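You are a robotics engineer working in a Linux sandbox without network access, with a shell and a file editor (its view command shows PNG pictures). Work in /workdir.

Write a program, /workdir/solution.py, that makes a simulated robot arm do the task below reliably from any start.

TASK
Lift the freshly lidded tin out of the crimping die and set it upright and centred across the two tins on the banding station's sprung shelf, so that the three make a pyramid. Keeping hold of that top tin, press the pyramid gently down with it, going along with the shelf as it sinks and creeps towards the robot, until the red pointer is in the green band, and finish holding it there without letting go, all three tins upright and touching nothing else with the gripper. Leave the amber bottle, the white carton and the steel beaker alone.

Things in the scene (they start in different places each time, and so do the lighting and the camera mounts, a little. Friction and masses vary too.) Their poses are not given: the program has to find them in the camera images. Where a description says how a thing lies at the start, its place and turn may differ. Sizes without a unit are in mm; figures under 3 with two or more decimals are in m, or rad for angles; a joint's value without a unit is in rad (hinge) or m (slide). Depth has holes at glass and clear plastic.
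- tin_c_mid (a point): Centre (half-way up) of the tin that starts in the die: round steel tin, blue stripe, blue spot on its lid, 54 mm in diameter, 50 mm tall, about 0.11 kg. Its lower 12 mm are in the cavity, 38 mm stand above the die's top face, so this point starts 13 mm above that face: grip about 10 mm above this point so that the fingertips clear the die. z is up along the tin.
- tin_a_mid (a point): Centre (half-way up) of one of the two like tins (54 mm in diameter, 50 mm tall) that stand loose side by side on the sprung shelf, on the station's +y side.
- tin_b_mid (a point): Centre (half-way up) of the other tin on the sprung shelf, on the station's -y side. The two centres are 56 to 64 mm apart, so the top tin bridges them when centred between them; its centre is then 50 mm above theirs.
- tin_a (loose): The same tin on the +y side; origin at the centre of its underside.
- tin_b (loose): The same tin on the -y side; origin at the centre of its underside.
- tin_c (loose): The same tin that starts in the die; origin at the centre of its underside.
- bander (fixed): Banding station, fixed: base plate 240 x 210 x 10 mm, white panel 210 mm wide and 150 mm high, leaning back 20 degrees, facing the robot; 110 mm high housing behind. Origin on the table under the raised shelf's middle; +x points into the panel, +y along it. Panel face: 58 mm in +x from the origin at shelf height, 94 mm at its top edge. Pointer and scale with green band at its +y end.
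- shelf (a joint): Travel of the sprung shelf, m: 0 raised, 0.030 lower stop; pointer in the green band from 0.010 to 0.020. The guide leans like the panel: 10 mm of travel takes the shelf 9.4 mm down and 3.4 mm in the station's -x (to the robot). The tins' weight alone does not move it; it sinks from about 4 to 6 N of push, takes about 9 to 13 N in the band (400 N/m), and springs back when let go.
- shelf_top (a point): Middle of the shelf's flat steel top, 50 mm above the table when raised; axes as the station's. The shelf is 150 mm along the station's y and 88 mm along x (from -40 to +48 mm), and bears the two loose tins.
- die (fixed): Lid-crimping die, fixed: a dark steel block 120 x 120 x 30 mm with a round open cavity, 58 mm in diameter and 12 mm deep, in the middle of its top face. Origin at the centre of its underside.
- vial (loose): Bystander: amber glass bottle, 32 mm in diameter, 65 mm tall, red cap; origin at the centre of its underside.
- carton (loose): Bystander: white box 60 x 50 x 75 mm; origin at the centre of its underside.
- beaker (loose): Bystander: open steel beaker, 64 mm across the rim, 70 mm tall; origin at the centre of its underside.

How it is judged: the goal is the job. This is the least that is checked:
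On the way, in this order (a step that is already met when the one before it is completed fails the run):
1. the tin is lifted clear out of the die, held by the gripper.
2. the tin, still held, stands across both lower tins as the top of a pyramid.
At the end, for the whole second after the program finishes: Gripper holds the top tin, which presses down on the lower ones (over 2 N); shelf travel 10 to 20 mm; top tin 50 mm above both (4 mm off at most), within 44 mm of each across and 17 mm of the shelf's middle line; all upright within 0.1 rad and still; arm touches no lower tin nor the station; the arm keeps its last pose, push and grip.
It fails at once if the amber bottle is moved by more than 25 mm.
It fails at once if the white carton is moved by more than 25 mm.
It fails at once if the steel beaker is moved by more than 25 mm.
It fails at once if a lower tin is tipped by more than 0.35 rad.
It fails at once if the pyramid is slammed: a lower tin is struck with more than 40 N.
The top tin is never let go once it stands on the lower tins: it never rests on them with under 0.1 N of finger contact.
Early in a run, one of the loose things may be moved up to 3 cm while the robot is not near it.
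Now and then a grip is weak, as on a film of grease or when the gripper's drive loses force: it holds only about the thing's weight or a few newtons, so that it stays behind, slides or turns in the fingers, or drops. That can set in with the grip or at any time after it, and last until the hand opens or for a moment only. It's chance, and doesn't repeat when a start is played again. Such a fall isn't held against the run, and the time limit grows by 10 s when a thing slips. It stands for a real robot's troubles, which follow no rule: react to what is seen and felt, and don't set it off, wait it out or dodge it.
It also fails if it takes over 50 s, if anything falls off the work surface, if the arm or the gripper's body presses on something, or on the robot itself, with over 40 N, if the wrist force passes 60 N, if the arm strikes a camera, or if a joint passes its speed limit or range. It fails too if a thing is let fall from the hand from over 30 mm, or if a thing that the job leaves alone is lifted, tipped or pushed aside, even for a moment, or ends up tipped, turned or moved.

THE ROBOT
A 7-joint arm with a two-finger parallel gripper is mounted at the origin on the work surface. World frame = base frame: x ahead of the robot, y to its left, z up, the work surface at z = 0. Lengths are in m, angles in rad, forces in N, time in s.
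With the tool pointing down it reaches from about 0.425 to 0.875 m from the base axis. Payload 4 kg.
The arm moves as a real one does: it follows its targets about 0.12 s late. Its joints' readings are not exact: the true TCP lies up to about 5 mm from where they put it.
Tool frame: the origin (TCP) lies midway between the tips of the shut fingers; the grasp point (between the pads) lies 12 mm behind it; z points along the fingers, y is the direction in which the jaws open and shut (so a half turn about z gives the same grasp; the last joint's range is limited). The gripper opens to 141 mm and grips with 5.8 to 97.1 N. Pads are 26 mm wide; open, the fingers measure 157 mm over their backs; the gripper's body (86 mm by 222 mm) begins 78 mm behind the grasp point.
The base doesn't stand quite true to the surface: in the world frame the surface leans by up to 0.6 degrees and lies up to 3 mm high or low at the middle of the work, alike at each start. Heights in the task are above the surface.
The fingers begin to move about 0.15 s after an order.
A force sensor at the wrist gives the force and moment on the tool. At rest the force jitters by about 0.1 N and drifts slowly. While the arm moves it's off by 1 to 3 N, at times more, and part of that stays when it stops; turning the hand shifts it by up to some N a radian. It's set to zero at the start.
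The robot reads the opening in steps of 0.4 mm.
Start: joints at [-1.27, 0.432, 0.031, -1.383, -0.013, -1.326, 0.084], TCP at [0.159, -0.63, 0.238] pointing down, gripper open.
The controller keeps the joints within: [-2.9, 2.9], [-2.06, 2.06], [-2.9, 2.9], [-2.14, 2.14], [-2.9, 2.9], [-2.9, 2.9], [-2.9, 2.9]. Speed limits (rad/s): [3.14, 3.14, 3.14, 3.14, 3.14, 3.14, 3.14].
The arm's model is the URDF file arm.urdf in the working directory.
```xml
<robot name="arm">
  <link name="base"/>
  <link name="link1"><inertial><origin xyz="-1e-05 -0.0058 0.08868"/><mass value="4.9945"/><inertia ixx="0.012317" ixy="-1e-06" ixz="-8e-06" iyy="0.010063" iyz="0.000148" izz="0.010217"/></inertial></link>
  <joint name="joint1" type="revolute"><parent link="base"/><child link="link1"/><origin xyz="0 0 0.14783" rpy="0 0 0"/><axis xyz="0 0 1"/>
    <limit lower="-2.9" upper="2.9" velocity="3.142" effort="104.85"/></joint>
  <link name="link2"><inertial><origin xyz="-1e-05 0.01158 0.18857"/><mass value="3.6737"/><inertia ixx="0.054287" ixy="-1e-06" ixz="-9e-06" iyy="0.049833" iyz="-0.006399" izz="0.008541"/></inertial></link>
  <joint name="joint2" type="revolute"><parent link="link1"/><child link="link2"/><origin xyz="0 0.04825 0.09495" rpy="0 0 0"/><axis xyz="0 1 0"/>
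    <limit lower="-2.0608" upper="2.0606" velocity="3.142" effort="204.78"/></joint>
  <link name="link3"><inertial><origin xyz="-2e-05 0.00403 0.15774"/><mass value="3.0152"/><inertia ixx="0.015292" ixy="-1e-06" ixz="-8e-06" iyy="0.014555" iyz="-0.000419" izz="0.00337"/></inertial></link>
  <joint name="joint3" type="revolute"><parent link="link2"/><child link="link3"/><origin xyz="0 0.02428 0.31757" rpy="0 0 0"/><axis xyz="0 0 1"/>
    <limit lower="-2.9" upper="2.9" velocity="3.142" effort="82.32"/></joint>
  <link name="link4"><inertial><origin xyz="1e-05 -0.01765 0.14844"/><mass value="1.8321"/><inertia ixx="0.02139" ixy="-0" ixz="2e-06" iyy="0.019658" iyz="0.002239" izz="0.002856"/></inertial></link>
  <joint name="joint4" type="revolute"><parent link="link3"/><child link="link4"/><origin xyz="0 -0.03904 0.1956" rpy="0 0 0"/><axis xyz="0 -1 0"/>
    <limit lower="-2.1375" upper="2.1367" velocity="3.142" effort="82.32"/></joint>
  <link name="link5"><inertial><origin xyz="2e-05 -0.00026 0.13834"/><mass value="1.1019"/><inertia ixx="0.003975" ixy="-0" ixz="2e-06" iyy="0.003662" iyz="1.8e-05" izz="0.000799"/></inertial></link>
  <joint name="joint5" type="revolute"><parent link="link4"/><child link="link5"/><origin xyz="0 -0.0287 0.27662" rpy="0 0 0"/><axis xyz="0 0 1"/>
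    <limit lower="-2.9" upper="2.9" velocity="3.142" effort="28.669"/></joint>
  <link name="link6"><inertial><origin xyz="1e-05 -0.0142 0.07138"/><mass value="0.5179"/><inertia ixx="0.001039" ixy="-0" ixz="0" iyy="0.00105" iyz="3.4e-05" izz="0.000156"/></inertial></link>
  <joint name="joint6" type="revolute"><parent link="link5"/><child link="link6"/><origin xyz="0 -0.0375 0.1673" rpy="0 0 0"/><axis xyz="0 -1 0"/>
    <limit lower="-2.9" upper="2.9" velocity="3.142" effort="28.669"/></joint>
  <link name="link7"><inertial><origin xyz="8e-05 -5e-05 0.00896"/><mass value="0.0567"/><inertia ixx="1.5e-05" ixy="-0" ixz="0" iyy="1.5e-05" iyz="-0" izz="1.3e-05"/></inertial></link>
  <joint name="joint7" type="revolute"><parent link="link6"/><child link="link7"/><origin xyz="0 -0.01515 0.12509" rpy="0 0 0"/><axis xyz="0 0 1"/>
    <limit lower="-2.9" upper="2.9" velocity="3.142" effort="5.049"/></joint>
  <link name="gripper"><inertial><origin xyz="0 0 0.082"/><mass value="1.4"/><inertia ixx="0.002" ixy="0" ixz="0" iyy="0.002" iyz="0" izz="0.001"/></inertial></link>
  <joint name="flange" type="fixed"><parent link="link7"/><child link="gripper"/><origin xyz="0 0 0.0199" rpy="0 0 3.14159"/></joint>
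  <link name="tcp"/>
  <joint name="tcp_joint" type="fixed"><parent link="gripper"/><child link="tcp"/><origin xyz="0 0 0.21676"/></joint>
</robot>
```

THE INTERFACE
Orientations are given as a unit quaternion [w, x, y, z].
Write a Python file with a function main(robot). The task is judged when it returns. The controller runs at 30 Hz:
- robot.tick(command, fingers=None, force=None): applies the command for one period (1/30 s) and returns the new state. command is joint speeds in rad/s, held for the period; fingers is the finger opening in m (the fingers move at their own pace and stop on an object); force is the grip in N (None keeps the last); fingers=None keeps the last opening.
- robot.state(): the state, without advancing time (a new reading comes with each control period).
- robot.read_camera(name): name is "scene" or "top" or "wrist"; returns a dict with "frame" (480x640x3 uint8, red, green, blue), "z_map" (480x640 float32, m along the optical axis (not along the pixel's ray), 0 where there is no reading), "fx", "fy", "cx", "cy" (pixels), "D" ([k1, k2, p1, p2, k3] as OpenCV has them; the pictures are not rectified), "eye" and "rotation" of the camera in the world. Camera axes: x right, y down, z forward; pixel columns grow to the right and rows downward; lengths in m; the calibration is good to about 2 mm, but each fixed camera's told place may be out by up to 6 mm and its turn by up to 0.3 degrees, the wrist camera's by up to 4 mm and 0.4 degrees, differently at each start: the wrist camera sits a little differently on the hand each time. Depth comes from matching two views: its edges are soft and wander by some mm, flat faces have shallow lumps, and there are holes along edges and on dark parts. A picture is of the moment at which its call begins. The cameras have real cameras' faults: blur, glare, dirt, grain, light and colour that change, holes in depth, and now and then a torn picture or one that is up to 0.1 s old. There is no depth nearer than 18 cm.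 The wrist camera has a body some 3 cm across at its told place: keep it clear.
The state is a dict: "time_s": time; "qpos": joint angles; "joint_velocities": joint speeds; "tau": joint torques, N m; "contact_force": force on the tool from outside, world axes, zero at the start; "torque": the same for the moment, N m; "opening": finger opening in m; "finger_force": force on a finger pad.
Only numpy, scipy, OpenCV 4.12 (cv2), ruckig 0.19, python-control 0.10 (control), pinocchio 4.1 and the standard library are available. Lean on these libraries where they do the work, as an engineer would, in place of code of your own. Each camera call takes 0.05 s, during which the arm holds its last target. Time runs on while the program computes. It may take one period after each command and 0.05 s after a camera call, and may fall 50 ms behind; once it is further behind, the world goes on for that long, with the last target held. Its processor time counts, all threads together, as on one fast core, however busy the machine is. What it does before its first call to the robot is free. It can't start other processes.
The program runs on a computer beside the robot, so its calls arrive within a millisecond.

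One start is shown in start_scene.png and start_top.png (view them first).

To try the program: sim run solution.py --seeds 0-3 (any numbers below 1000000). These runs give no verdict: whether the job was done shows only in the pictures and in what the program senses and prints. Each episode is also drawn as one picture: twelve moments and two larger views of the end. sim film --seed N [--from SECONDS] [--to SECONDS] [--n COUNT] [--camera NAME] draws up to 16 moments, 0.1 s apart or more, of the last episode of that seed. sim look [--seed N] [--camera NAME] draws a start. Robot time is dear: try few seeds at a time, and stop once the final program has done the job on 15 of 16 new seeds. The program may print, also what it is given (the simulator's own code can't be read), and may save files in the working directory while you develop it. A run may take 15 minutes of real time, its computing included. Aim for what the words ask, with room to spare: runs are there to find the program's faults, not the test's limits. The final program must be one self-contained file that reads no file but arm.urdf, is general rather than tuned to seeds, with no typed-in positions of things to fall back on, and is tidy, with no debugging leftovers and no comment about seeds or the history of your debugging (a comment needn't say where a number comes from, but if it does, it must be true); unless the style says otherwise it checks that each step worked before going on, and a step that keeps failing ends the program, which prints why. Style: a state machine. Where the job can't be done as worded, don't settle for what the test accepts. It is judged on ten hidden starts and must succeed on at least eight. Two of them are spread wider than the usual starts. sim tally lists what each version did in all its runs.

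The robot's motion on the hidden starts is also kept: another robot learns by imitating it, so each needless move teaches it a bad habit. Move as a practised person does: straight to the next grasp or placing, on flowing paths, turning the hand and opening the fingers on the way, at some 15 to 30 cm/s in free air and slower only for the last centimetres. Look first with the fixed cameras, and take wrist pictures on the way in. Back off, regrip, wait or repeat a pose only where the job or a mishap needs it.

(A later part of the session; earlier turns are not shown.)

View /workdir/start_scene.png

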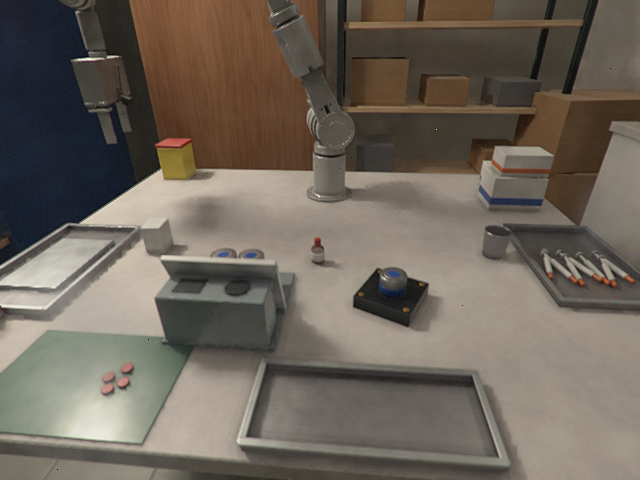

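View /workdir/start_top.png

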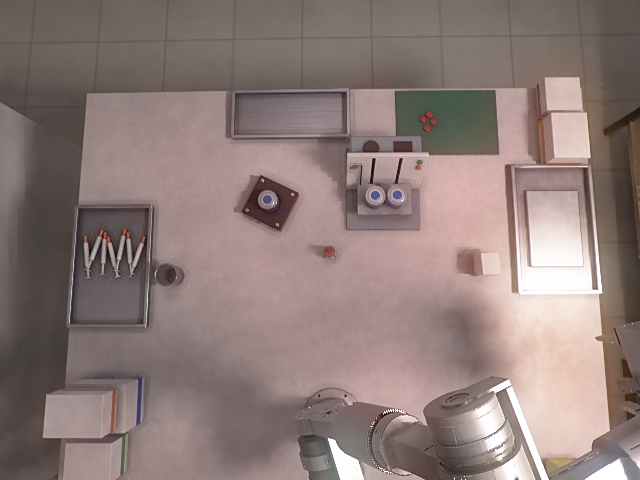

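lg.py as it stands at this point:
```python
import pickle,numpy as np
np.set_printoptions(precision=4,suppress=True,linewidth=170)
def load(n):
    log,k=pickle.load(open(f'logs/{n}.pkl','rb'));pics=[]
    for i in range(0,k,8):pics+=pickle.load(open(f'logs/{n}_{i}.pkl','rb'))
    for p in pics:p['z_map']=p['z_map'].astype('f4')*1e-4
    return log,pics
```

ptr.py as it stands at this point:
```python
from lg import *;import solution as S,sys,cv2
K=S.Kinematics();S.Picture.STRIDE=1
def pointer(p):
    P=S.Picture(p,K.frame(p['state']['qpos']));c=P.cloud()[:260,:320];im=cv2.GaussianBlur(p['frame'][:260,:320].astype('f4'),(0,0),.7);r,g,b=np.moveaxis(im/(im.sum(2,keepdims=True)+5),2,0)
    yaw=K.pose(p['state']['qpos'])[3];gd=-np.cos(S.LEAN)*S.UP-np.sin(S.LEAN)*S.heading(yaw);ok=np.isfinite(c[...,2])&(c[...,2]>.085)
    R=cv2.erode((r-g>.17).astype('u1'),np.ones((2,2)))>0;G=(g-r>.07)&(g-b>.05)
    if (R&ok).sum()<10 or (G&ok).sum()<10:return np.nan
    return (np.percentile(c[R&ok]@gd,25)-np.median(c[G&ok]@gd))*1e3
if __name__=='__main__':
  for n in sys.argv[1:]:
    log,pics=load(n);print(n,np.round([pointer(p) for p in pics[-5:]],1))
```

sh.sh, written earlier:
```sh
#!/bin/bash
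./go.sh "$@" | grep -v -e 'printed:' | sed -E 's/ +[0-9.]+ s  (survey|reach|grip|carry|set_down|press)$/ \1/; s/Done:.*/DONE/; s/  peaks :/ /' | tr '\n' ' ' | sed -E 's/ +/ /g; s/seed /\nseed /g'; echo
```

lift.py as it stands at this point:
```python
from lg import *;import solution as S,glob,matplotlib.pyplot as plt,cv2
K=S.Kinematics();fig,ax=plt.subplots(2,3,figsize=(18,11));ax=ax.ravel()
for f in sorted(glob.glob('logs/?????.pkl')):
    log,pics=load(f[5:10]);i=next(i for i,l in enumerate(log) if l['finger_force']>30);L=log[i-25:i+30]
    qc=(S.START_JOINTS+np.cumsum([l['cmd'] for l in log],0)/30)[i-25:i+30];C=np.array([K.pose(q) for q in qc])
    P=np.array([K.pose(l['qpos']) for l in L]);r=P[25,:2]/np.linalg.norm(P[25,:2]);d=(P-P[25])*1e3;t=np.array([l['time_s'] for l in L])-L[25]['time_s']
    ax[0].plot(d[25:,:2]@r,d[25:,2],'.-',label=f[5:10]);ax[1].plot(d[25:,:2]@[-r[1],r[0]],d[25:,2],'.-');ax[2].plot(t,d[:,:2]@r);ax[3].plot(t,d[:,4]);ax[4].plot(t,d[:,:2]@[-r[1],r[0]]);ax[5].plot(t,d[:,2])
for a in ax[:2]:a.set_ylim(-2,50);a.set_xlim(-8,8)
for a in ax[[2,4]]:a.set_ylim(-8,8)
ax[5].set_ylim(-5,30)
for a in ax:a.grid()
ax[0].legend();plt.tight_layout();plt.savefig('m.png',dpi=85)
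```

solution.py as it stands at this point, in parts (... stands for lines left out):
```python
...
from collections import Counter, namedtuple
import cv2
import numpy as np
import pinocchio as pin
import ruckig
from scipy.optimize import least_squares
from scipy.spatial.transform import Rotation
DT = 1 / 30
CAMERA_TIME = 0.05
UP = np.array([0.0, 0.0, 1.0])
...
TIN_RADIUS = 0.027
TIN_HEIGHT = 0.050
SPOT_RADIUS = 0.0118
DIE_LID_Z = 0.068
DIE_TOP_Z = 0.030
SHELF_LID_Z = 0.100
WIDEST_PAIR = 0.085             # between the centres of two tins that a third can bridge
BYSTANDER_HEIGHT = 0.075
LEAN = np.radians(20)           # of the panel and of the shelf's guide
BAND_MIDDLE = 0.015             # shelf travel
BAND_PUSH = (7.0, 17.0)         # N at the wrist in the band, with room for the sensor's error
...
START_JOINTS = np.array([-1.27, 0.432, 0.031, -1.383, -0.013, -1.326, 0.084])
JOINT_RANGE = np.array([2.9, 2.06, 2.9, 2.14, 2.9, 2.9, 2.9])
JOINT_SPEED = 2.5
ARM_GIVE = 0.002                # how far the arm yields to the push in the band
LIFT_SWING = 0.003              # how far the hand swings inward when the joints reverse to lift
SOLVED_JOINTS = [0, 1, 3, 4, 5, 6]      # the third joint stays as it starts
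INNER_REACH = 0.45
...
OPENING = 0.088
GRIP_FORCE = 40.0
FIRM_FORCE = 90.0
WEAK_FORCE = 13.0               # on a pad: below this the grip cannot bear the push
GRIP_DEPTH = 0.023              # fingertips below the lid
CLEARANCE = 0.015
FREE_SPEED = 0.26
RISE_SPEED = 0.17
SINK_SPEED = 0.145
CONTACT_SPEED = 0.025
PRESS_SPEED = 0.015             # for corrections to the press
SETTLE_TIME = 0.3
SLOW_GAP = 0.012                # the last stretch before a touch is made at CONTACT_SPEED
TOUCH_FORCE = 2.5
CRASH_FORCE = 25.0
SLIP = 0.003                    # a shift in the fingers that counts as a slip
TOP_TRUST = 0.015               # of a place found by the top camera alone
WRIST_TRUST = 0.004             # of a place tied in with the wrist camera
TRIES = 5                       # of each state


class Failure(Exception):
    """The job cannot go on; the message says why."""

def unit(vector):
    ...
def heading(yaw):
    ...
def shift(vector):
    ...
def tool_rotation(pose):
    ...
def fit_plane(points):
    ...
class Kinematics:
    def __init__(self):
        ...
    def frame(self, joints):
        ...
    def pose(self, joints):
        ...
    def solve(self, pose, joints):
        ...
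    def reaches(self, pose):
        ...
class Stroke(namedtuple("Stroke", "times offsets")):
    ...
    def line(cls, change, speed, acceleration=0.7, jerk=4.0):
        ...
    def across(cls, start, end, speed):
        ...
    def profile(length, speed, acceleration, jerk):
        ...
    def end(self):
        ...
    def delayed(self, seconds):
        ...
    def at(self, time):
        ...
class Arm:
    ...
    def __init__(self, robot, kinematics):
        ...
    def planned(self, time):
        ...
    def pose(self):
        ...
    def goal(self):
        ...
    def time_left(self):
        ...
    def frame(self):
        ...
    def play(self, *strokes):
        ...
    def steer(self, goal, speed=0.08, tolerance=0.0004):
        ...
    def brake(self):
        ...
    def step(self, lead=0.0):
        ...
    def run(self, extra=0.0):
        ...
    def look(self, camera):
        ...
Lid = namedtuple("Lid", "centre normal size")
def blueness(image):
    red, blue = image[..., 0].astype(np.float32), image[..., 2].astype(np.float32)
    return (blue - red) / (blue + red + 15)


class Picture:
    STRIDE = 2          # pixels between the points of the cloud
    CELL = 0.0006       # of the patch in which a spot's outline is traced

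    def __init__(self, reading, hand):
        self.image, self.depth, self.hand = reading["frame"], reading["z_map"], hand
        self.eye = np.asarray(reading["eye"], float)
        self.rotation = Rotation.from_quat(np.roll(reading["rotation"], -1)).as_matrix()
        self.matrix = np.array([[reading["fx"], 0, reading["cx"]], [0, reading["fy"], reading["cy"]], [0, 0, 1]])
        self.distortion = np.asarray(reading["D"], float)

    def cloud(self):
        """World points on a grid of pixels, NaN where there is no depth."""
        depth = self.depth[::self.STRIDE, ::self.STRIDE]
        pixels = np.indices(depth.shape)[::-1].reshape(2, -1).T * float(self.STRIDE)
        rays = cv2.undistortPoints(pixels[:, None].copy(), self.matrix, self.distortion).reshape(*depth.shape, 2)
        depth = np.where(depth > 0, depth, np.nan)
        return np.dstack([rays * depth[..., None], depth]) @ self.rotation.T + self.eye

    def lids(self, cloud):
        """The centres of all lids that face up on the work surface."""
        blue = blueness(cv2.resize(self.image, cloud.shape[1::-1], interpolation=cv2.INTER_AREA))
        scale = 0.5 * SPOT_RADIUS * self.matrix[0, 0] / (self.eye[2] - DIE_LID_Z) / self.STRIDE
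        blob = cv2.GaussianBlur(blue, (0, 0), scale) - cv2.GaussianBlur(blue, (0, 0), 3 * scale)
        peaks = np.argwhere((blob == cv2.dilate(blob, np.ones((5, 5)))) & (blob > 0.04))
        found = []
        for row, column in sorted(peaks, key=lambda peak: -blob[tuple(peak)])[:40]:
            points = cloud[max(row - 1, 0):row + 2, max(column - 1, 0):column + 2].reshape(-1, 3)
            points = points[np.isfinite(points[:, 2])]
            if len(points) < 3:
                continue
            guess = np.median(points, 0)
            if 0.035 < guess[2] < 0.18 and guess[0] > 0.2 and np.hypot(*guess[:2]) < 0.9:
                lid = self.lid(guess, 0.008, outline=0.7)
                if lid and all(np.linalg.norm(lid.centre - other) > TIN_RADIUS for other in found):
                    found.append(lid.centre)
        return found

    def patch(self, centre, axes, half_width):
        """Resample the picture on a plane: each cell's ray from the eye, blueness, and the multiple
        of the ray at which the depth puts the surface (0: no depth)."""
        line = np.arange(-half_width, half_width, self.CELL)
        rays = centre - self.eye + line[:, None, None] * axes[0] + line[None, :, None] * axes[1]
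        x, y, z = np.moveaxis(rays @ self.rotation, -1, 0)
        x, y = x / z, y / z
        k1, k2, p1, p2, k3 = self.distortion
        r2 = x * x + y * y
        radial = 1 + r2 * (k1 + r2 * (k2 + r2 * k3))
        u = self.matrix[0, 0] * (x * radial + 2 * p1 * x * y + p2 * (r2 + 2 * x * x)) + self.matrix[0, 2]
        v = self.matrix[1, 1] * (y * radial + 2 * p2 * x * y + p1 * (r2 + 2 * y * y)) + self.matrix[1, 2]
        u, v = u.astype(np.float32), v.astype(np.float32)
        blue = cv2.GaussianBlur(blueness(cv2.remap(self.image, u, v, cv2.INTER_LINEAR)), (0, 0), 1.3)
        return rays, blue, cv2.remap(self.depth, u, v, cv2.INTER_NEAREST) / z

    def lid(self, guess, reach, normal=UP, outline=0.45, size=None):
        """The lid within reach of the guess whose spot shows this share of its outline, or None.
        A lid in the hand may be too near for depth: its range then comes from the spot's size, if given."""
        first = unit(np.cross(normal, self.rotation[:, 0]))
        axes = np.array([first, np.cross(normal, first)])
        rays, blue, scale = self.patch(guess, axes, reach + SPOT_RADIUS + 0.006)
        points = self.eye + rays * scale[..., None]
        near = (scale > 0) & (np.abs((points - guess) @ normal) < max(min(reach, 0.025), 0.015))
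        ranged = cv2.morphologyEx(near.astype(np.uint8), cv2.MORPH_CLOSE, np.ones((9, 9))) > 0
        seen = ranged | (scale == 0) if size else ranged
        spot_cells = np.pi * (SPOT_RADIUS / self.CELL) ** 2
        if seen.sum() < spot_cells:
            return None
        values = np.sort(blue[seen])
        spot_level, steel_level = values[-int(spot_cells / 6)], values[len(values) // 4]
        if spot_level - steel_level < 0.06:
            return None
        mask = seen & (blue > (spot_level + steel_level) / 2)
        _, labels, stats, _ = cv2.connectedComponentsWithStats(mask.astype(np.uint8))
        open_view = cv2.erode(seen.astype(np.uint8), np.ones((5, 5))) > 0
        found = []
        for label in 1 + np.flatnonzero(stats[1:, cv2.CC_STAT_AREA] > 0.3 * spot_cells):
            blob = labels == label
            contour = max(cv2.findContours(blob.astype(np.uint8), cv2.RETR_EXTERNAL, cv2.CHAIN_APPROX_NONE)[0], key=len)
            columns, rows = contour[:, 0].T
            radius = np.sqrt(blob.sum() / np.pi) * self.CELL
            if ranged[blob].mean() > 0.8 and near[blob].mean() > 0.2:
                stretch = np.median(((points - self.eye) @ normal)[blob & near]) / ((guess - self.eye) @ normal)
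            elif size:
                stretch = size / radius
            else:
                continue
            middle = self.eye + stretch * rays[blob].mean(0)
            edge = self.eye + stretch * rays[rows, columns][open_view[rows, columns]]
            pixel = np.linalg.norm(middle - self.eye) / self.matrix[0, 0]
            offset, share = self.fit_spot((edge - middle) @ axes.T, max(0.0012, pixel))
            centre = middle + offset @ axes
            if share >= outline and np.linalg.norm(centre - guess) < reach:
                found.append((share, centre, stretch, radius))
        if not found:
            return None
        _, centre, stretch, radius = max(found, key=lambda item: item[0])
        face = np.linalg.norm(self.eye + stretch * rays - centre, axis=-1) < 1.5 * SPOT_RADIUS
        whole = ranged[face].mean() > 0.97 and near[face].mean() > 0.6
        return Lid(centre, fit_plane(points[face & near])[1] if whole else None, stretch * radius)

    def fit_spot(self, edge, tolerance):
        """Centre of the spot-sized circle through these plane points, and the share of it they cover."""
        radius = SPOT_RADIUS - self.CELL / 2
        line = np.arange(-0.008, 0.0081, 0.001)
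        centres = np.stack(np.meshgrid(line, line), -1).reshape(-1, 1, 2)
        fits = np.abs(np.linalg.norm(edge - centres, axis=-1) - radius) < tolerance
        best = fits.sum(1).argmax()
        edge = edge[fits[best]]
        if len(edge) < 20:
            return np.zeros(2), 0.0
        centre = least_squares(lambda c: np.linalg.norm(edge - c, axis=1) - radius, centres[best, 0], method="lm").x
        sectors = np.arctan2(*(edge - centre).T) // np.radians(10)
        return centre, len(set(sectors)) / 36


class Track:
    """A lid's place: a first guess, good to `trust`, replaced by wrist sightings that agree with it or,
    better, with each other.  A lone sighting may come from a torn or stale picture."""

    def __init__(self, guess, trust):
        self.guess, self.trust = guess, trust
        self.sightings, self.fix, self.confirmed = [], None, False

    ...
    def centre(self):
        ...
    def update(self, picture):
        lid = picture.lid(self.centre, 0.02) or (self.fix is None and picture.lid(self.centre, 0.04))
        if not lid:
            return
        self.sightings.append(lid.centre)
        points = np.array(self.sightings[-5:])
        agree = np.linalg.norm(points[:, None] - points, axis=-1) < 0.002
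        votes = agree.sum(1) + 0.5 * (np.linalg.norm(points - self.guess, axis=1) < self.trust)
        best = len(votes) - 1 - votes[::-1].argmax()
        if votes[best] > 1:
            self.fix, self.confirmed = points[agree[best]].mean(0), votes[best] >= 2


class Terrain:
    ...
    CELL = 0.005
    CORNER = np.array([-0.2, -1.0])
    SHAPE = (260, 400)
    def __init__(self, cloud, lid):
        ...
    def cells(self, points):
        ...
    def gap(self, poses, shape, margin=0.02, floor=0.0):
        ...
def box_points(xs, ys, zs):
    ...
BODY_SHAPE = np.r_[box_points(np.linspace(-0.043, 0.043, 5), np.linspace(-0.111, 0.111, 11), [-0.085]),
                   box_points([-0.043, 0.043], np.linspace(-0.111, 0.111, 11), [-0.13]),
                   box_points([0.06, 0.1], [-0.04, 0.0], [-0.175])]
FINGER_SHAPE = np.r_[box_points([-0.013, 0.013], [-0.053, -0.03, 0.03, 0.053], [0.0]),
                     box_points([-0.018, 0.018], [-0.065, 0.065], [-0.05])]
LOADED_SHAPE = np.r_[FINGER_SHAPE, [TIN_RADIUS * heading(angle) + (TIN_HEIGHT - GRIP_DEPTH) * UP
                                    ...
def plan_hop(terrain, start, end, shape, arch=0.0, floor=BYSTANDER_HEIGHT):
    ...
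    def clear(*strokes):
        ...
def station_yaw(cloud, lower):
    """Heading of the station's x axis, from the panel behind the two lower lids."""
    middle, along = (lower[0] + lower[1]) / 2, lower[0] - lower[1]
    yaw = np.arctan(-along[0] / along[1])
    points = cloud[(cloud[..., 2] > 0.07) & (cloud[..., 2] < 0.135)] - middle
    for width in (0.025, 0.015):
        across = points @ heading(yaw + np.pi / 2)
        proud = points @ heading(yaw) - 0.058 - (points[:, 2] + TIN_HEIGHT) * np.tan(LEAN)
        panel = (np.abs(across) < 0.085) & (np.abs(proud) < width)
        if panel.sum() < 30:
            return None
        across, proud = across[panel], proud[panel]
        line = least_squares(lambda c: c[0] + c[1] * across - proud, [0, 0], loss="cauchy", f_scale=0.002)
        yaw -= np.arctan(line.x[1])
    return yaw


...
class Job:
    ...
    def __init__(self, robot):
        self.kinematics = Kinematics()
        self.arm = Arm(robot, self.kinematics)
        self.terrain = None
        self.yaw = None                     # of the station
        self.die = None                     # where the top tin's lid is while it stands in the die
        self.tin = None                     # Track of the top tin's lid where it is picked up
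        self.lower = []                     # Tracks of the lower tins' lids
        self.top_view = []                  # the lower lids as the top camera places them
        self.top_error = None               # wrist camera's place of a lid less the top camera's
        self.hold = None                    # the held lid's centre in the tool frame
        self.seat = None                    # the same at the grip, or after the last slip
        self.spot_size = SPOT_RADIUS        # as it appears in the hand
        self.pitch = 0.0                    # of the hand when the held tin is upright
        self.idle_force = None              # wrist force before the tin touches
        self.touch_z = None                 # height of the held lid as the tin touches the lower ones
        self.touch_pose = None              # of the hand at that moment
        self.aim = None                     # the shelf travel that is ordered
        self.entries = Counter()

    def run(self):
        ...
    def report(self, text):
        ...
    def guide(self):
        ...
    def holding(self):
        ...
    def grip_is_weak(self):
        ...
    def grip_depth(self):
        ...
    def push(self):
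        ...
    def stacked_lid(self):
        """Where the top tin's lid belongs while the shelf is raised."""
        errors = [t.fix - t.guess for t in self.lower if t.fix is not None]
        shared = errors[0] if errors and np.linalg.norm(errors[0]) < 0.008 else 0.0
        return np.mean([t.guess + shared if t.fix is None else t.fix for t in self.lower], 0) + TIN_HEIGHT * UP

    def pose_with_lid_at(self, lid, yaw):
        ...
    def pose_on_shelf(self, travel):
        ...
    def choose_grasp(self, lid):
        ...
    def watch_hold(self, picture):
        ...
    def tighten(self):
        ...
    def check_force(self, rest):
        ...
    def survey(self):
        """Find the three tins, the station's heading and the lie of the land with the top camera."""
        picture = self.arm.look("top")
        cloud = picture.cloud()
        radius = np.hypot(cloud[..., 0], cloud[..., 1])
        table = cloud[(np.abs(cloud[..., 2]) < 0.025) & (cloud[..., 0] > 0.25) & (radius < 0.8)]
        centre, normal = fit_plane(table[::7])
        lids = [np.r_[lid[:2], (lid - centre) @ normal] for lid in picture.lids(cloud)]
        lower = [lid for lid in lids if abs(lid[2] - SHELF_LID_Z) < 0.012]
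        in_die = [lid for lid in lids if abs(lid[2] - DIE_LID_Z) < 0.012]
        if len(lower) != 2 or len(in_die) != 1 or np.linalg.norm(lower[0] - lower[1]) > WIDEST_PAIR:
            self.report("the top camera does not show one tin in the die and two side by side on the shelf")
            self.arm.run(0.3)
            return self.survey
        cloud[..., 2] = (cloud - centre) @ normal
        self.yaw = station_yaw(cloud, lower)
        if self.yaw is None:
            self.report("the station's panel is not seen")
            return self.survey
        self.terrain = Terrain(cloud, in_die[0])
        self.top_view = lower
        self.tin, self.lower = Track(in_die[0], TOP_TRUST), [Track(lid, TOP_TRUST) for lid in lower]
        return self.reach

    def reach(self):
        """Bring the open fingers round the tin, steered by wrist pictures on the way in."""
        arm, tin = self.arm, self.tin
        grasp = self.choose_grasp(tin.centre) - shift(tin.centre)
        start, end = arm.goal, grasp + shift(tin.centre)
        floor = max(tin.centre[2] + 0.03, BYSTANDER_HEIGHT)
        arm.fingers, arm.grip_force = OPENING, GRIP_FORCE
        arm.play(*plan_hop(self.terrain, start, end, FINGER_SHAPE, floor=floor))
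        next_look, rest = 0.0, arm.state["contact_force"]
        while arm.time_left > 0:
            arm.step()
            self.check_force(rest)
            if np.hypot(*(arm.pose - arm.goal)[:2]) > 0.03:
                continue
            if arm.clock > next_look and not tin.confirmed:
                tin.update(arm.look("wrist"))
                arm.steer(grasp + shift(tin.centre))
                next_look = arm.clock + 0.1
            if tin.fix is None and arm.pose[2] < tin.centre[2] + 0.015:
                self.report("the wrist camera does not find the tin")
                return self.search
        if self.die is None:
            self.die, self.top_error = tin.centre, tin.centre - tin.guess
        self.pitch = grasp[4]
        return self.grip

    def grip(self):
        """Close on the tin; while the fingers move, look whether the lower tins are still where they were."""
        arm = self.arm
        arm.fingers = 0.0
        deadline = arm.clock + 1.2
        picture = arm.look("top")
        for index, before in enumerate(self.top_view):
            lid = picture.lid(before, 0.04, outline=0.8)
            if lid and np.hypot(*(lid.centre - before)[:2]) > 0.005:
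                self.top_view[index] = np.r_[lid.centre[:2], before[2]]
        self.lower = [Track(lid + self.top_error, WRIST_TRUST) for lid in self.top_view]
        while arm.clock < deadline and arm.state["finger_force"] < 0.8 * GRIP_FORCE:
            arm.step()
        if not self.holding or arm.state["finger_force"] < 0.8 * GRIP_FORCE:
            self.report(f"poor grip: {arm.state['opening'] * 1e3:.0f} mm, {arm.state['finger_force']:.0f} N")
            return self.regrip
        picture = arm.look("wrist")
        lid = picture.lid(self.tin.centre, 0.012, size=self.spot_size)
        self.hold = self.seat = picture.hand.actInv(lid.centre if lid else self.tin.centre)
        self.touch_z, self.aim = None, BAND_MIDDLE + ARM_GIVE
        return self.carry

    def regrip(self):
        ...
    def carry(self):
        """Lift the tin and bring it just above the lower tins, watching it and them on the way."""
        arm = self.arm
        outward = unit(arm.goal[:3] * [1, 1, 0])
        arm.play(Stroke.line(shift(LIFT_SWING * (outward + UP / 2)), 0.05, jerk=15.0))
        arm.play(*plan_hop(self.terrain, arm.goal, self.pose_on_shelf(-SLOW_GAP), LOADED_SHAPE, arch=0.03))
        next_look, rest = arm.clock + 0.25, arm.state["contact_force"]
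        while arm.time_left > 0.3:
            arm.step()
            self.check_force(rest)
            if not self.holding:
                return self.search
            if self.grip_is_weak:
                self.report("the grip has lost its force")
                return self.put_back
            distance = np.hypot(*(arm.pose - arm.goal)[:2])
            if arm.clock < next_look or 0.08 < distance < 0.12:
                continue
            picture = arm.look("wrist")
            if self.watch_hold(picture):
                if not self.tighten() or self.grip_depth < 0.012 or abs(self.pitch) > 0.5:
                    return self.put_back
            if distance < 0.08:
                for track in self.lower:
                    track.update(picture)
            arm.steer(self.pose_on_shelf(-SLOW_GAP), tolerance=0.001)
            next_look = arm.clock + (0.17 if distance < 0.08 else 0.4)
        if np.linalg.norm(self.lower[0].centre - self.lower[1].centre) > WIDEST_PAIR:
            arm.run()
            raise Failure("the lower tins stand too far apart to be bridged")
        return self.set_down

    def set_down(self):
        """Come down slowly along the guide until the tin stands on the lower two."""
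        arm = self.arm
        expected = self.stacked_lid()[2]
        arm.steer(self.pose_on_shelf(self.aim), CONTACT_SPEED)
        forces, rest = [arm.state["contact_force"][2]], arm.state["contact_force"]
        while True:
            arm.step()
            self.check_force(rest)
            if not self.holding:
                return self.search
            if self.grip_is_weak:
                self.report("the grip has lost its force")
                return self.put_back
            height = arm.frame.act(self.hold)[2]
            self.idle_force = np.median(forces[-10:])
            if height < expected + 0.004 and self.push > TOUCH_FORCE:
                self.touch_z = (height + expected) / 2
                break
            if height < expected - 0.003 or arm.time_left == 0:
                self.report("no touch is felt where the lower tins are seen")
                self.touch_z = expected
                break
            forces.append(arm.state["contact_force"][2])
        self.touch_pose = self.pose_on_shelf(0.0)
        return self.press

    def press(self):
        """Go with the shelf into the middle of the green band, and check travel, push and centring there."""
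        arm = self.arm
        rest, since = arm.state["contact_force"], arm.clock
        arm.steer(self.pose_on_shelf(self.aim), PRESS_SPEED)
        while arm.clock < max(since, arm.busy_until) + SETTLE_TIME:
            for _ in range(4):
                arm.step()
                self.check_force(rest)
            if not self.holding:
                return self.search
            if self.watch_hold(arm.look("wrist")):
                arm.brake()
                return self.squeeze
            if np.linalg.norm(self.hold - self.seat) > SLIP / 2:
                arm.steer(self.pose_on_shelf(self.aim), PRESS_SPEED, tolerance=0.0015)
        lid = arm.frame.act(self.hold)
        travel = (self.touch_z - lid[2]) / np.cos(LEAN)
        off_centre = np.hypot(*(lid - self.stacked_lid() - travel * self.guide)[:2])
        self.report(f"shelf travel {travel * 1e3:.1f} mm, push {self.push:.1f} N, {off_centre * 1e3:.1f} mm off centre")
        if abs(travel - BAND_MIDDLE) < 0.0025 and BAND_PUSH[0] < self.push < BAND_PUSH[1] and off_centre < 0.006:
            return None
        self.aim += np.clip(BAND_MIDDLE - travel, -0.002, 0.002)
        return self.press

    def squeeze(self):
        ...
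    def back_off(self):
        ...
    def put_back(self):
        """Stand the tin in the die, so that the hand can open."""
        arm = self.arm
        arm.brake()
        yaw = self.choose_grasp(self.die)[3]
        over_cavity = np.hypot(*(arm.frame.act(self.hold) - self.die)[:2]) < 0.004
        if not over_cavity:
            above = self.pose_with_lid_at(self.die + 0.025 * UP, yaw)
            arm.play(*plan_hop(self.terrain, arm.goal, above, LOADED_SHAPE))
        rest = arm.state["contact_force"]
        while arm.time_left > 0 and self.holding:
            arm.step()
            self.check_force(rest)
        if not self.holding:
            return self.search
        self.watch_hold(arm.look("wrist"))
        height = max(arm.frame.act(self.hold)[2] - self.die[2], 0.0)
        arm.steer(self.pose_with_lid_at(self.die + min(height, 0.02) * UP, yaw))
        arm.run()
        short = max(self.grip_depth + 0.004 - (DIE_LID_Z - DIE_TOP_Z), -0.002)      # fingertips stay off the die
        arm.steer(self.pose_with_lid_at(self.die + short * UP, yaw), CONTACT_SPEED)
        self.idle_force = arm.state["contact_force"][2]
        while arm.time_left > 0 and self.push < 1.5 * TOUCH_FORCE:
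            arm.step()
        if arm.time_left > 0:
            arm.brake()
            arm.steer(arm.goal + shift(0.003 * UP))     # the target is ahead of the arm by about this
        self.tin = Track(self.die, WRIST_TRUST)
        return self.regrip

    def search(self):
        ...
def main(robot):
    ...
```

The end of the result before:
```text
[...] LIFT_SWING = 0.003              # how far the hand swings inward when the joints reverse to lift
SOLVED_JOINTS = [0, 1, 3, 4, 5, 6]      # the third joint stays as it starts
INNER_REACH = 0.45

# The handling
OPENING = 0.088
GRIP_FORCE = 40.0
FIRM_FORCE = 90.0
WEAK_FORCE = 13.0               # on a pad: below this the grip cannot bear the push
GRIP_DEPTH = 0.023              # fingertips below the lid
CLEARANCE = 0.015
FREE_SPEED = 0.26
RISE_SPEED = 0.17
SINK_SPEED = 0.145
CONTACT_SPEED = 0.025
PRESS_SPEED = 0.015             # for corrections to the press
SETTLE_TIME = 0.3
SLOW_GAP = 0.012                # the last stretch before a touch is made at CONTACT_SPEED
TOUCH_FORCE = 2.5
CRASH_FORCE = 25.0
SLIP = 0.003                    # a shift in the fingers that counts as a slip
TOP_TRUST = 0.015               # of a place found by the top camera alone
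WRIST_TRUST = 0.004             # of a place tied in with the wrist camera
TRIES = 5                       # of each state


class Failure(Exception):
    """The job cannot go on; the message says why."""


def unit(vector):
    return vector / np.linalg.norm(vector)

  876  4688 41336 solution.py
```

```bash
cd /workdir; python - <<'E'
from lg import *;import cv2
ims=[]
for n in ['84911','35242']:
    log,pics=load(n)
    ims.append(np.hstack([np.clip(p['frame'][:360,:,::-1]*(110/p['frame'].mean()),0,255).astype('u1') for p in (pics[-4],pics[-1])]))
cv2.imwrite('m.png',np.vstack(ims))
E
```

View /workdir/m.png

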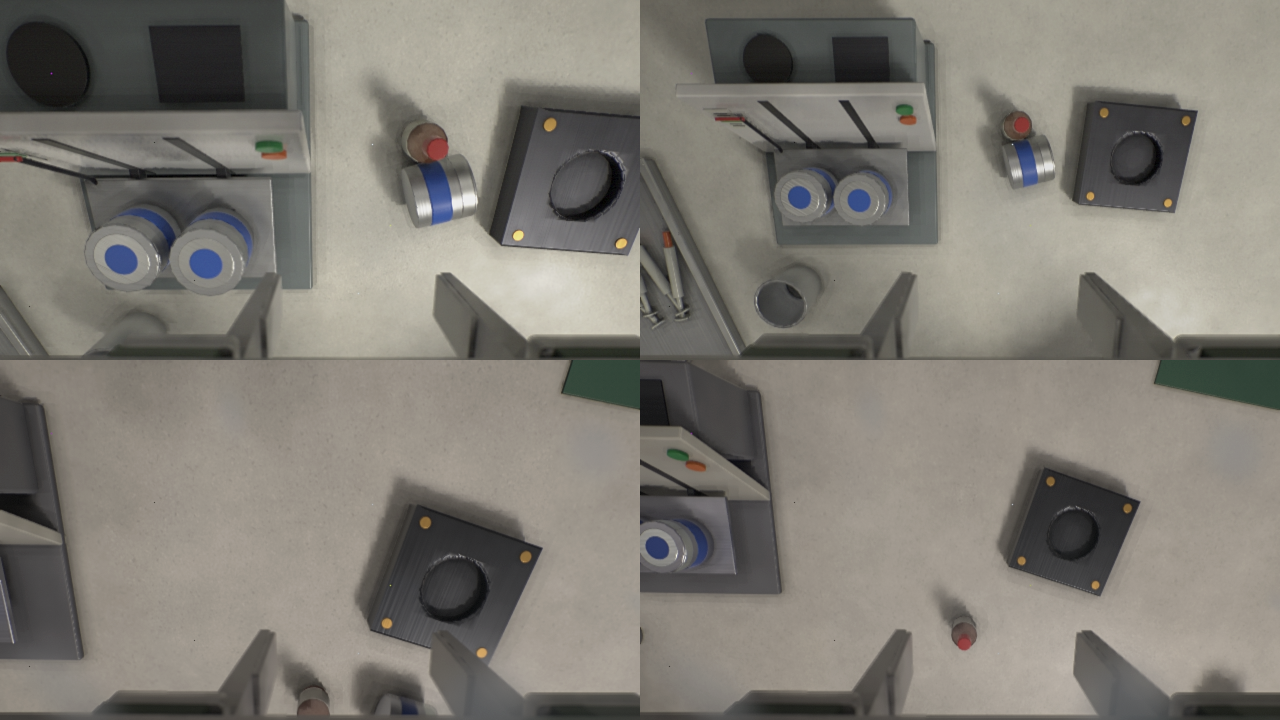

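```bash
cd /workdir; rm -f pics/*; sim run solution.py --seeds 5000-5015 > final.txt; grep -v -e drawn -e 'printed:' final.txt | sed -E 's/\(forces smoothed.*limit\)//; s/ +[0-9.]+ s  (survey|reach|grip|carry|set_down|press)$/ \1/; s/Done:.*/DONE/' | tr '\n' ' ' | sed -E 's/ +/ /g; s/seed /\nseed /g'; echo; ls pics; python - <<'E'
import glob,cv2,numpy as np
fs=sorted(glob.glob('pics/film*'),key=lambda f:f[-8:]);ims=[cv2.putText(cv2.resize(cv2.imread(f)[675:1035,:600],(480,288)),f[-8:-4],(380,20),0,.7,(0,255,0),2) for f in fs]
ims+=[ims[0]*0]*(-len(ims)%4)
cv2.imwrite('m.png',np.vstack([np.hstack(ims[i:i+4]) for i in range(0,len(ims),4)]))
E
```

View /workdir/m.png

```text

seed 5000: ran (10.12 s) peaks : {'wrist_N': 10.81, 'joint_speed': 0.16} survey reach grip carry set_down press 8.8 s shelf travel 13.9 mm, push 11.6 N, 1.2 mm off centre DONE 
seed 5001: ran (10.0 s) peaks : {'wrist_N': 10.57, 'joint_speed': 0.18} survey reach grip carry set_down press 8.7 s shelf travel 14.5 mm, push 11.9 N, 1.0 mm off centre DONE 
seed 5002: ran (9.5 s) peaks : {'wrist_N': 11.05, 'joint_speed': 0.2} survey reach grip carry set_down press 8.2 s shelf travel 14.6 mm, push 11.8 N, 0.8 mm off centre DONE 
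seed 5003: ran (9.38 s) peaks : {'wrist_N': 10.61, 'joint_speed': 0.17} survey reach grip carry set_down press 8.0 s shelf travel 14.7 mm, push 12.2 N, 0.6 mm off centre DONE 
seed 5004: ran (11.05 s, 0.07 s of it while the program computed) peaks : {'wrist_N': 9.15, 'joint_speed': 0.21} survey reach grip carry set_down 8.7 s no touch is felt where the lower tins are seen press 9.7 s shelf travel 15.4 mm, push 9.8 N, 0.4 mm off centre DONE 
seed 5005: ran (10.15 s) peaks : {'wrist_N': 11.29, 'joint_speed': 0.18} survey reach grip carry set_down press 8.8 s shelf travel 14.7 mm, push 11.9 N, 0.5 mm off centre DONE 
seed 5006: ran (9.47 s) peaks : {'wrist_N': 10.61, 'joint_speed': 0.18} survey reach grip carry set_down press 8.1 s shelf travel 15.0 mm, push 11.7 N, 0.6 mm off centre DONE 
seed 5007: ran (11.25 s) peaks : {'wrist_N': 10.49, 'joint_speed': 0.16} survey reach grip carry set_down press 9.9 s shelf travel 14.6 mm, push 11.3 N, 0.6 mm off centre DONE 
seed 5008: ran (9.2 s) peaks : {'wrist_N': 10.8, 'joint_speed': 0.17} survey reach grip carry set_down press 7.8 s shelf travel 14.2 mm, push 11.4 N, 0.4 mm off centre DONE 
seed 5009: ran (10.05 s) peaks : {'wrist_N': 10.53, 'joint_speed': 0.2} survey reach grip carry set_down press 8.7 s shelf travel 14.5 mm, push 11.7 N, 1.0 mm off centre DONE 
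seed 5010: ran (11.12 s) peaks : {'wrist_N': 10.49, 'joint_speed': 0.17} survey reach grip carry set_down press 9.8 s shelf travel 14.4 mm, push 11.2 N, 0.7 mm off centre DONE 
seed 5011: ran (9.13 s) peaks : {'wrist_N': 10.93, 'joint_speed': 0.15} survey reach grip carry set_down press 7.8 s shelf travel 15.2 mm, push 12.5 N, 0.7 mm off centre DONE 
seed 5012: ran (9.22 s) peaks : {'wrist_N': 10.68, 'joint_speed': 0.2} survey reach grip carry set_down press 7.9 s shelf travel 13.9 mm, push 11.8 N, 0.3 mm off centre DONE 
seed 5013: ran (9.13 s) peaks : {'wrist_N': 10.82, 'joint_speed': 0.2} survey reach grip carry set_down press 7.8 s shelf travel 14.7 mm, push 12.1 N, 0.3 mm off centre DONE 
seed 5014: ran (9.05 s) peaks : {'wrist_N': 11.17, 'joint_speed': 0.18} survey reach grip carry set_down press 7.7 s shelf travel 14.5 mm, push 11.6 N, 1.0 mm off centre DONE 
seed 5015: ran (10.0 s, 0.07 s of it while the program computed) peaks : {'wrist_N': 10.93, 'joint_speed': 0.17} survey reach grip carry set_down press 8.7 s shelf travel 14.5 mm, push 12.1 N, 0.8 mm off centre DONE 16 run 
film_91_5000.png
film_91_5001.png
film_91_5002.png
film_91_5003.png
film_91_5004.png
film_91_5005.png
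film_91_5006.png
film_91_5007.png
film_91_5008.png
film_91_5009.png
film_91_5010.png
film_91_5011.png
film_91_5012.png
film_91_5013.png
film_91_5014.png
film_91_5015.png
```

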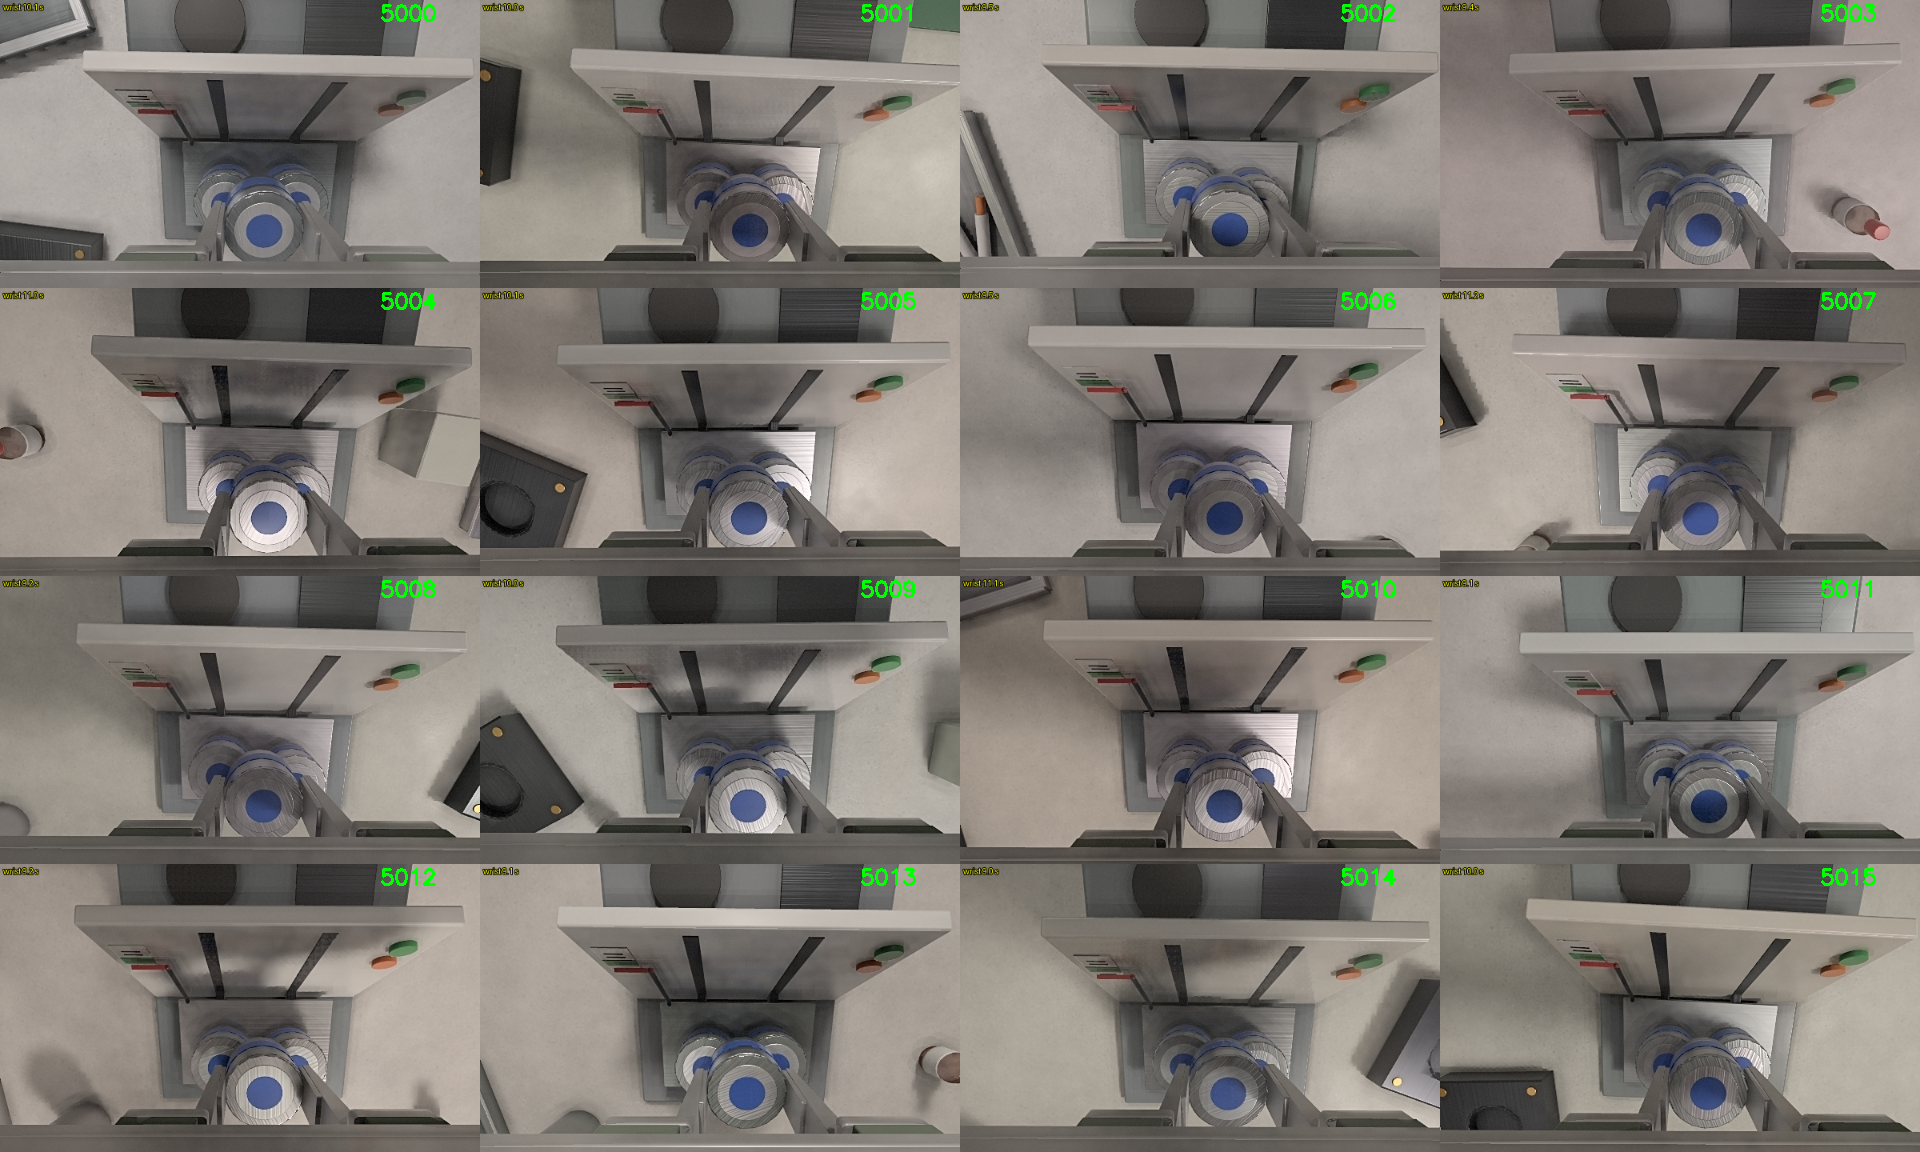

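```bash
cd /workdir; rm logs/*; ./sh.sh 5004; n=$(ls logs | head -1 | cut -c1-5); python ptr.py $n; python - $n <<'E'
from lg import *;import solution as S,sys
K=S.Kinematics();log,pics=load(sys.argv[1]);P=S.Picture(pics[0],None);L=P.lids(P.cloud());print(L)
for p in pics[1:]:
    if p['name']=='wrist':
        P=S.Picture(p,K.frame(p['state']['qpos']));print('%.2f'%p['state']['time_s'],P.hand.translation,[(lambda l:l and l.centre*1e3)(P.lid(l,.02)) for l in L])
print([(round(K.pose(l['qpos'])[2]*1e3,1),round(l['contact_force'][2],1)) for l in log[-50:]].__repr__().replace('np.float64',''))
E
```

```text

seed 5004: ran (10.98 s) {'wrist_N': 9.14, 'joint_speed': 0.21} survey reach grip carry set_down 8.6 s no touch is felt where the lower tins are seen press 9.6 s shelf travel 15.3 mm, push 10.0 N, 0.4 mm off centre DONE LOG 86644 1 run 
86644 [ nan -6.6 -4.6 -4.8 -4.2]
[array([0.4414, 0.1552, 0.0603]), array([ 0.3894, -0.2938,  0.0935]), array([ 0.3862, -0.2363,  0.0944])]
3.88 [0.462  0.1229 0.1438] [array([447.1442, 150.4968,  74.2515]), None, None]
4.03 [0.4493 0.1444 0.1226] [array([447.149 , 150.7734,  74.0656]), None, None]
5.17 [0.4464 0.1519 0.0511] [array([445.5049, 150.4156,  73.8094]), None, None]
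5.48 [0.4467 0.1513 0.0558] [array([445.7433, 149.6725,  78.5624]), None, None]
5.93 [0.4522 0.1403 0.1259] [None, None, None]
6.38 [0.4731 0.0432 0.1916] [None, None, None]
6.83 [ 0.4701 -0.0729  0.1965] [None, None, None]
7.28 [ 0.4394 -0.1855  0.1976] [None, array([ 391.715 , -297.6512,  104.4748]), None]
7.50 [ 0.413  -0.2381  0.1968] [None, None, None]
7.72 [ 0.399  -0.2666  0.1796] [None, None, None]
8.77 [ 0.3913 -0.2683  0.1306] [None, None, None]
8.98 [ 0.3897 -0.2684  0.126 ] [None, None, None]
9.20 [ 0.3885 -0.2685  0.1225] [None, None, None]
9.42 [ 0.3884 -0.2685  0.1222] [None, None, None]
9.63 [ 0.3884 -0.2685  0.1222] [None, None, None]
[((168.4), (-2.8)), ((165.0), (-1.4)), ((161.7), (-0.6)), ((158.4), (-0.8)), ((155.5), (-0.6)), ((152.9), (-1.1)), ((150.7), (-1.5)), ((148.9), (-1.2)), ((147.3), (-1.3)), ((146.0), (-2.1)), ((144.9), (-2.3)), ((143.9), (-1.6)), ((143.1), (-0.9)), ((142.2), (-0.9)), ((141.4), (-1.2)), ((140.6), (-0.9)), ((139.8), (-0.6)), ((139.0), (-0.6)), ((138.2), (-0.9)), ((137.4), (-0.7)), ((136.7), (-1.0)), ((135.9), (-0.7)), ((135.1), (-0.8)), ((134.3), (-0.5)), ((133.5), (-0.2)), ((132.7), (-0.3)), ((131.9), (-0.8)), ((131.5), (4.7)), ((131.2), (5.9)), ((130.6), (6.2)), ((128.8), (6.1)), ((128.2), (7.5)), ((127.5), (7.5)), ((126.8), (7.5)), ((126.0), (7.5)), ((124.1), (8.8)), ((123.6), (9.2)), ((123.1), (8.5)), ((122.8), (8.6)), ((122.5), (8.9)), ((122.3), (9.1)), ((122.3), (9.2)), ((122.3), (9.3)), ((122.3), (9.1)), ((122.2), (9.3)), ((122.2), (9.2)), ((122.2), (9.3)), ((122.2), (9.3)), ((122.2), (9.3)), ((122.2), (9.3))]
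```

```bash
cd /workdir; python - <<'E'
s=open('solution.py').read()
def rep(a,b):
    global s
    assert s.count(a)==1,(s.count(a),a);s=s.replace(a,b)
def between(a,b,new):
    global s
    i=s.index(a);j=s.index(b,i);s=s[:i]+new+s[j:]
rep("0.5 * (np.linalg.norm(points - self.guess, axis=1) < self.trust)","0.5 * (np.hypot(*(points - self.guess)[:, :2].T) < self.trust)")
rep("""a first guess, good to `trust`, replaced by wrist sightings that agree with it or,
    better, with each other.""","""a first guess, good to `trust` across, replaced by wrist sightings that agree with it
    or, better, with each other.""")
rep("WRIST_TRUST = 0.004","WRIST_TRUST = 0.005")
rep("outline=0.45","outline=0.38")
rep("TOUCH_FORCE = 2.5\n","TOUCH_FORCE = 3.0\nTOUCH_WINDOW = 0.008            # a touch is looked for this far above and below where it is expected\n")
rep("self.push < 1.5 * TOUCH_FORCE","self.push < TOUCH_FORCE")
rep("""        lids = [np.r_[lid[:2], (lid - centre) @ normal] for lid in picture.lids(cloud)]
        lower = [lid for lid in lids if abs(lid[2] - SHELF_LID_Z) < 0.012]
        in_die = [lid for lid in lids if abs(lid[2] - DIE_LID_Z) < 0.012]
""","""        lids = picture.lids(cloud)
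        lower = [lid for lid in lids if abs((lid - centre) @ normal - SHELF_LID_Z) < 0.012]
        in_die = [lid for lid in lids if abs((lid - centre) @ normal - DIE_LID_Z) < 0.012]
""")
rep("""        self.top_view = lower
        self.tin, self.lower = Track(in_die[0], TOP_TRUST), [Track(lid, TOP_TRUST) for lid in lower]
""","""        self.top_die, self.top_lower = in_die[0], lower
        self.tin = Track(np.r_[in_die[0][:2], DIE_LID_Z], TOP_TRUST)
        self.lower = [Track(np.r_[lid[:2], SHELF_LID_Z], TOP_TRUST) for lid in lower]
""")
rep("""        self.top_view = []                  # the lower lids as the top camera places them
        self.top_error = None               # wrist camera's place of a lid less the top camera's
""","""        self.top_die = None                 # the lid in the die, and the lower lids, as the top camera
        self.top_lower = []                 # places them
""")
rep("self.die, self.top_error = tin.centre, tin.centre - tin.guess","self.die = tin.centre")
rep("enumerate(self.top_view)","enumerate(self.top_lower)");rep("self.top_view[index]","self.top_lower[index]")
rep("Track(lid + self.top_error, WRIST_TRUST) for lid in self.top_view]","Track(self.die + lid - self.top_die, WRIST_TRUST) for lid in self.top_lower]")
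rep("    points = cloud[(cloud[..., 2] > 0.07) & (cloud[..., 2] < 0.135)] - middle","    points = cloud[(cloud[..., 2] > 0.07) & (cloud[..., 2] < 0.135)] - np.r_[middle[:2], SHELF_LID_Z]")
rep("np.linalg.norm(errors[0]) < 0.008","np.hypot(*errors[0][:2]) < 0.008")
rep("""            distance = np.hypot(*(arm.pose - arm.goal)[:2])
            if arm.clock < next_look or 0.08 < distance < 0.12:
                continue
""","""            near = np.hypot(*(arm.pose - arm.goal)[:2]) < 0.12
            if arm.clock < last_look + (0.14 if near else 0.4):
                continue
""")
rep("            if distance < 0.08:\n","            if near:\n")
rep("            next_look = arm.clock + (0.17 if distance < 0.08 else 0.4)\n","            last_look = arm.clock\n")
rep("        next_look, rest = arm.clock + 0.25, arm","        last_look, rest = arm.clock - 0.15, arm")
between("    def set_down(self):","    def press(self):",'''    def set_down(self):
        """Come down slowly along the guide until the tin is felt, or seen, to stand on the lower two."""
        arm = self.arm
        expected = self.stacked_lid()[2]
        arm.steer(self.pose_on_shelf(self.aim), CONTACT_SPEED)
        forces, rest = [arm.state["contact_force"][2]], arm.state["contact_force"]
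        felt, above = 0, np.inf
        while felt < 2 and above > -TOUCH_WINDOW and arm.time_left > 0:
            arm.step()
            self.check_force(rest)
            if not self.holding:
                return self.search
            if self.grip_is_weak:
                self.report("the grip has lost its force")
                return self.put_back
            above = arm.frame.act(self.hold)[2] - expected
            self.idle_force = np.median(forces[-12:])
            felt = felt + 1 if above < TOUCH_WINDOW and self.push > TOUCH_FORCE else 0
            forces.append(arm.state["contact_force"][2])
        hand = arm.frame
        slipped = self.watch_hold(arm.look("wrist"))
        if not felt and not slipped:
            self.report("no touch is felt where the lower tins are seen")
            return self.put_back
        self.touch_z = hand.act(self.hold)[2]
        self.touch_pose = self.pose_on_shelf(0.0)
        if not felt:
            arm.brake()
            return self.squeeze
        return self.press

''')
open('solution.py','w').write(s)
E
cat > chk.py <<'E'
from lg import *;import solution as S,glob,ptr
K=S.Kinematics()
for f in sorted(glob.glob('logs/?????.pkl')):
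    log,pics=load(f[5:10]);P=S.Picture(pics[0],None);L=sorted(P.lids(P.cloud()),key=lambda l:l[2])[1:];out=[]
    for l in L:
        c=[S.Picture(p,None).lid(l,.025) for p in pics if p['name']=='wrist' and p['state']['opening']<.06 and p['state']['contact_force'][2]<3];c=np.array([x.centre for x in c if x])
        out.append((len(c),np.ptp(c,axis=0).round(4)*1e3 if len(c) else None))
    print(f[5:10],'pointer',np.round([ptr.pointer(p) for p in pics[-3:]],1),out)
E
rm logs/*; ./sh.sh 5002-5007; python chk.py
```

```text

seed 5002: ran (9.63 s) {'wrist_N': 11.06, 'joint_speed': 0.2} survey reach grip carry set_down press 8.3 s shelf travel 14.5 mm, push 11.9 N, 0.8 mm off centre DONE LOG 49402 
seed 5003: ran (9.45 s) {'wrist_N': 10.65, 'joint_speed': 0.18} survey reach grip carry set_down press 8.1 s shelf travel 14.4 mm, push 12.4 N, 0.5 mm off centre DONE LOG 22199 
seed 5004: ran (10.73 s) {'wrist_N': 11.51, 'joint_speed': 0.21} survey reach grip carry set_down press 9.4 s shelf travel 15.2 mm, push 12.4 N, 1.3 mm off centre DONE LOG 86644 
seed 5005: ran (10.25 s) {'wrist_N': 11.07, 'joint_speed': 0.18} survey reach grip carry set_down press 8.9 s shelf travel 14.4 mm, push 11.8 N, 1.5 mm off centre DONE LOG 07615 
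seed 5006: ran (9.37 s) {'wrist_N': 11.26, 'joint_speed': 0.18} survey reach grip carry set_down press 8.0 s shelf travel 15.0 mm, push 12.3 N, 0.8 mm off centre DONE LOG 02829 
seed 5007: ran (11.4 s) {'wrist_N': 10.41, 'joint_speed': 0.18} survey reach grip carry set_down press 10.1 s shelf travel 14.4 mm, push 11.4 N, 0.2 mm off centre DONE LOG 49761 6 run 
02829 pointer [-2.4  0.4  0.9] [(5, array([2.3, 7. , 0.9])), (2, array([1.9, 7.2, 0. ]))]
07615 pointer [nan nan nan] [(3, array([4.2, 7.7, 0.2])), (4, array([ 2.3, 10.1,  0.7]))]
22199 pointer [1.5 1.3 1.9] [(4, array([1. , 1.4, 0.7])), (2, array([0.1, 0. , 0.3]))]
49402 pointer [nan nan nan] [(4, array([0.3, 0.2, 0.5])), (3, array([0.2, 0.5, 0.4]))]
49761 pointer [0.4 0.3 0.2] [(4, array([0.1, 0.9, 1.6])), (3, array([0.2, 2.1, 1.5]))]
86644 pointer [-2.4  1.2  1.7] [(2, array([0.3, 0.1, 0. ])), (1, array([0., 0., 0.]))]
```

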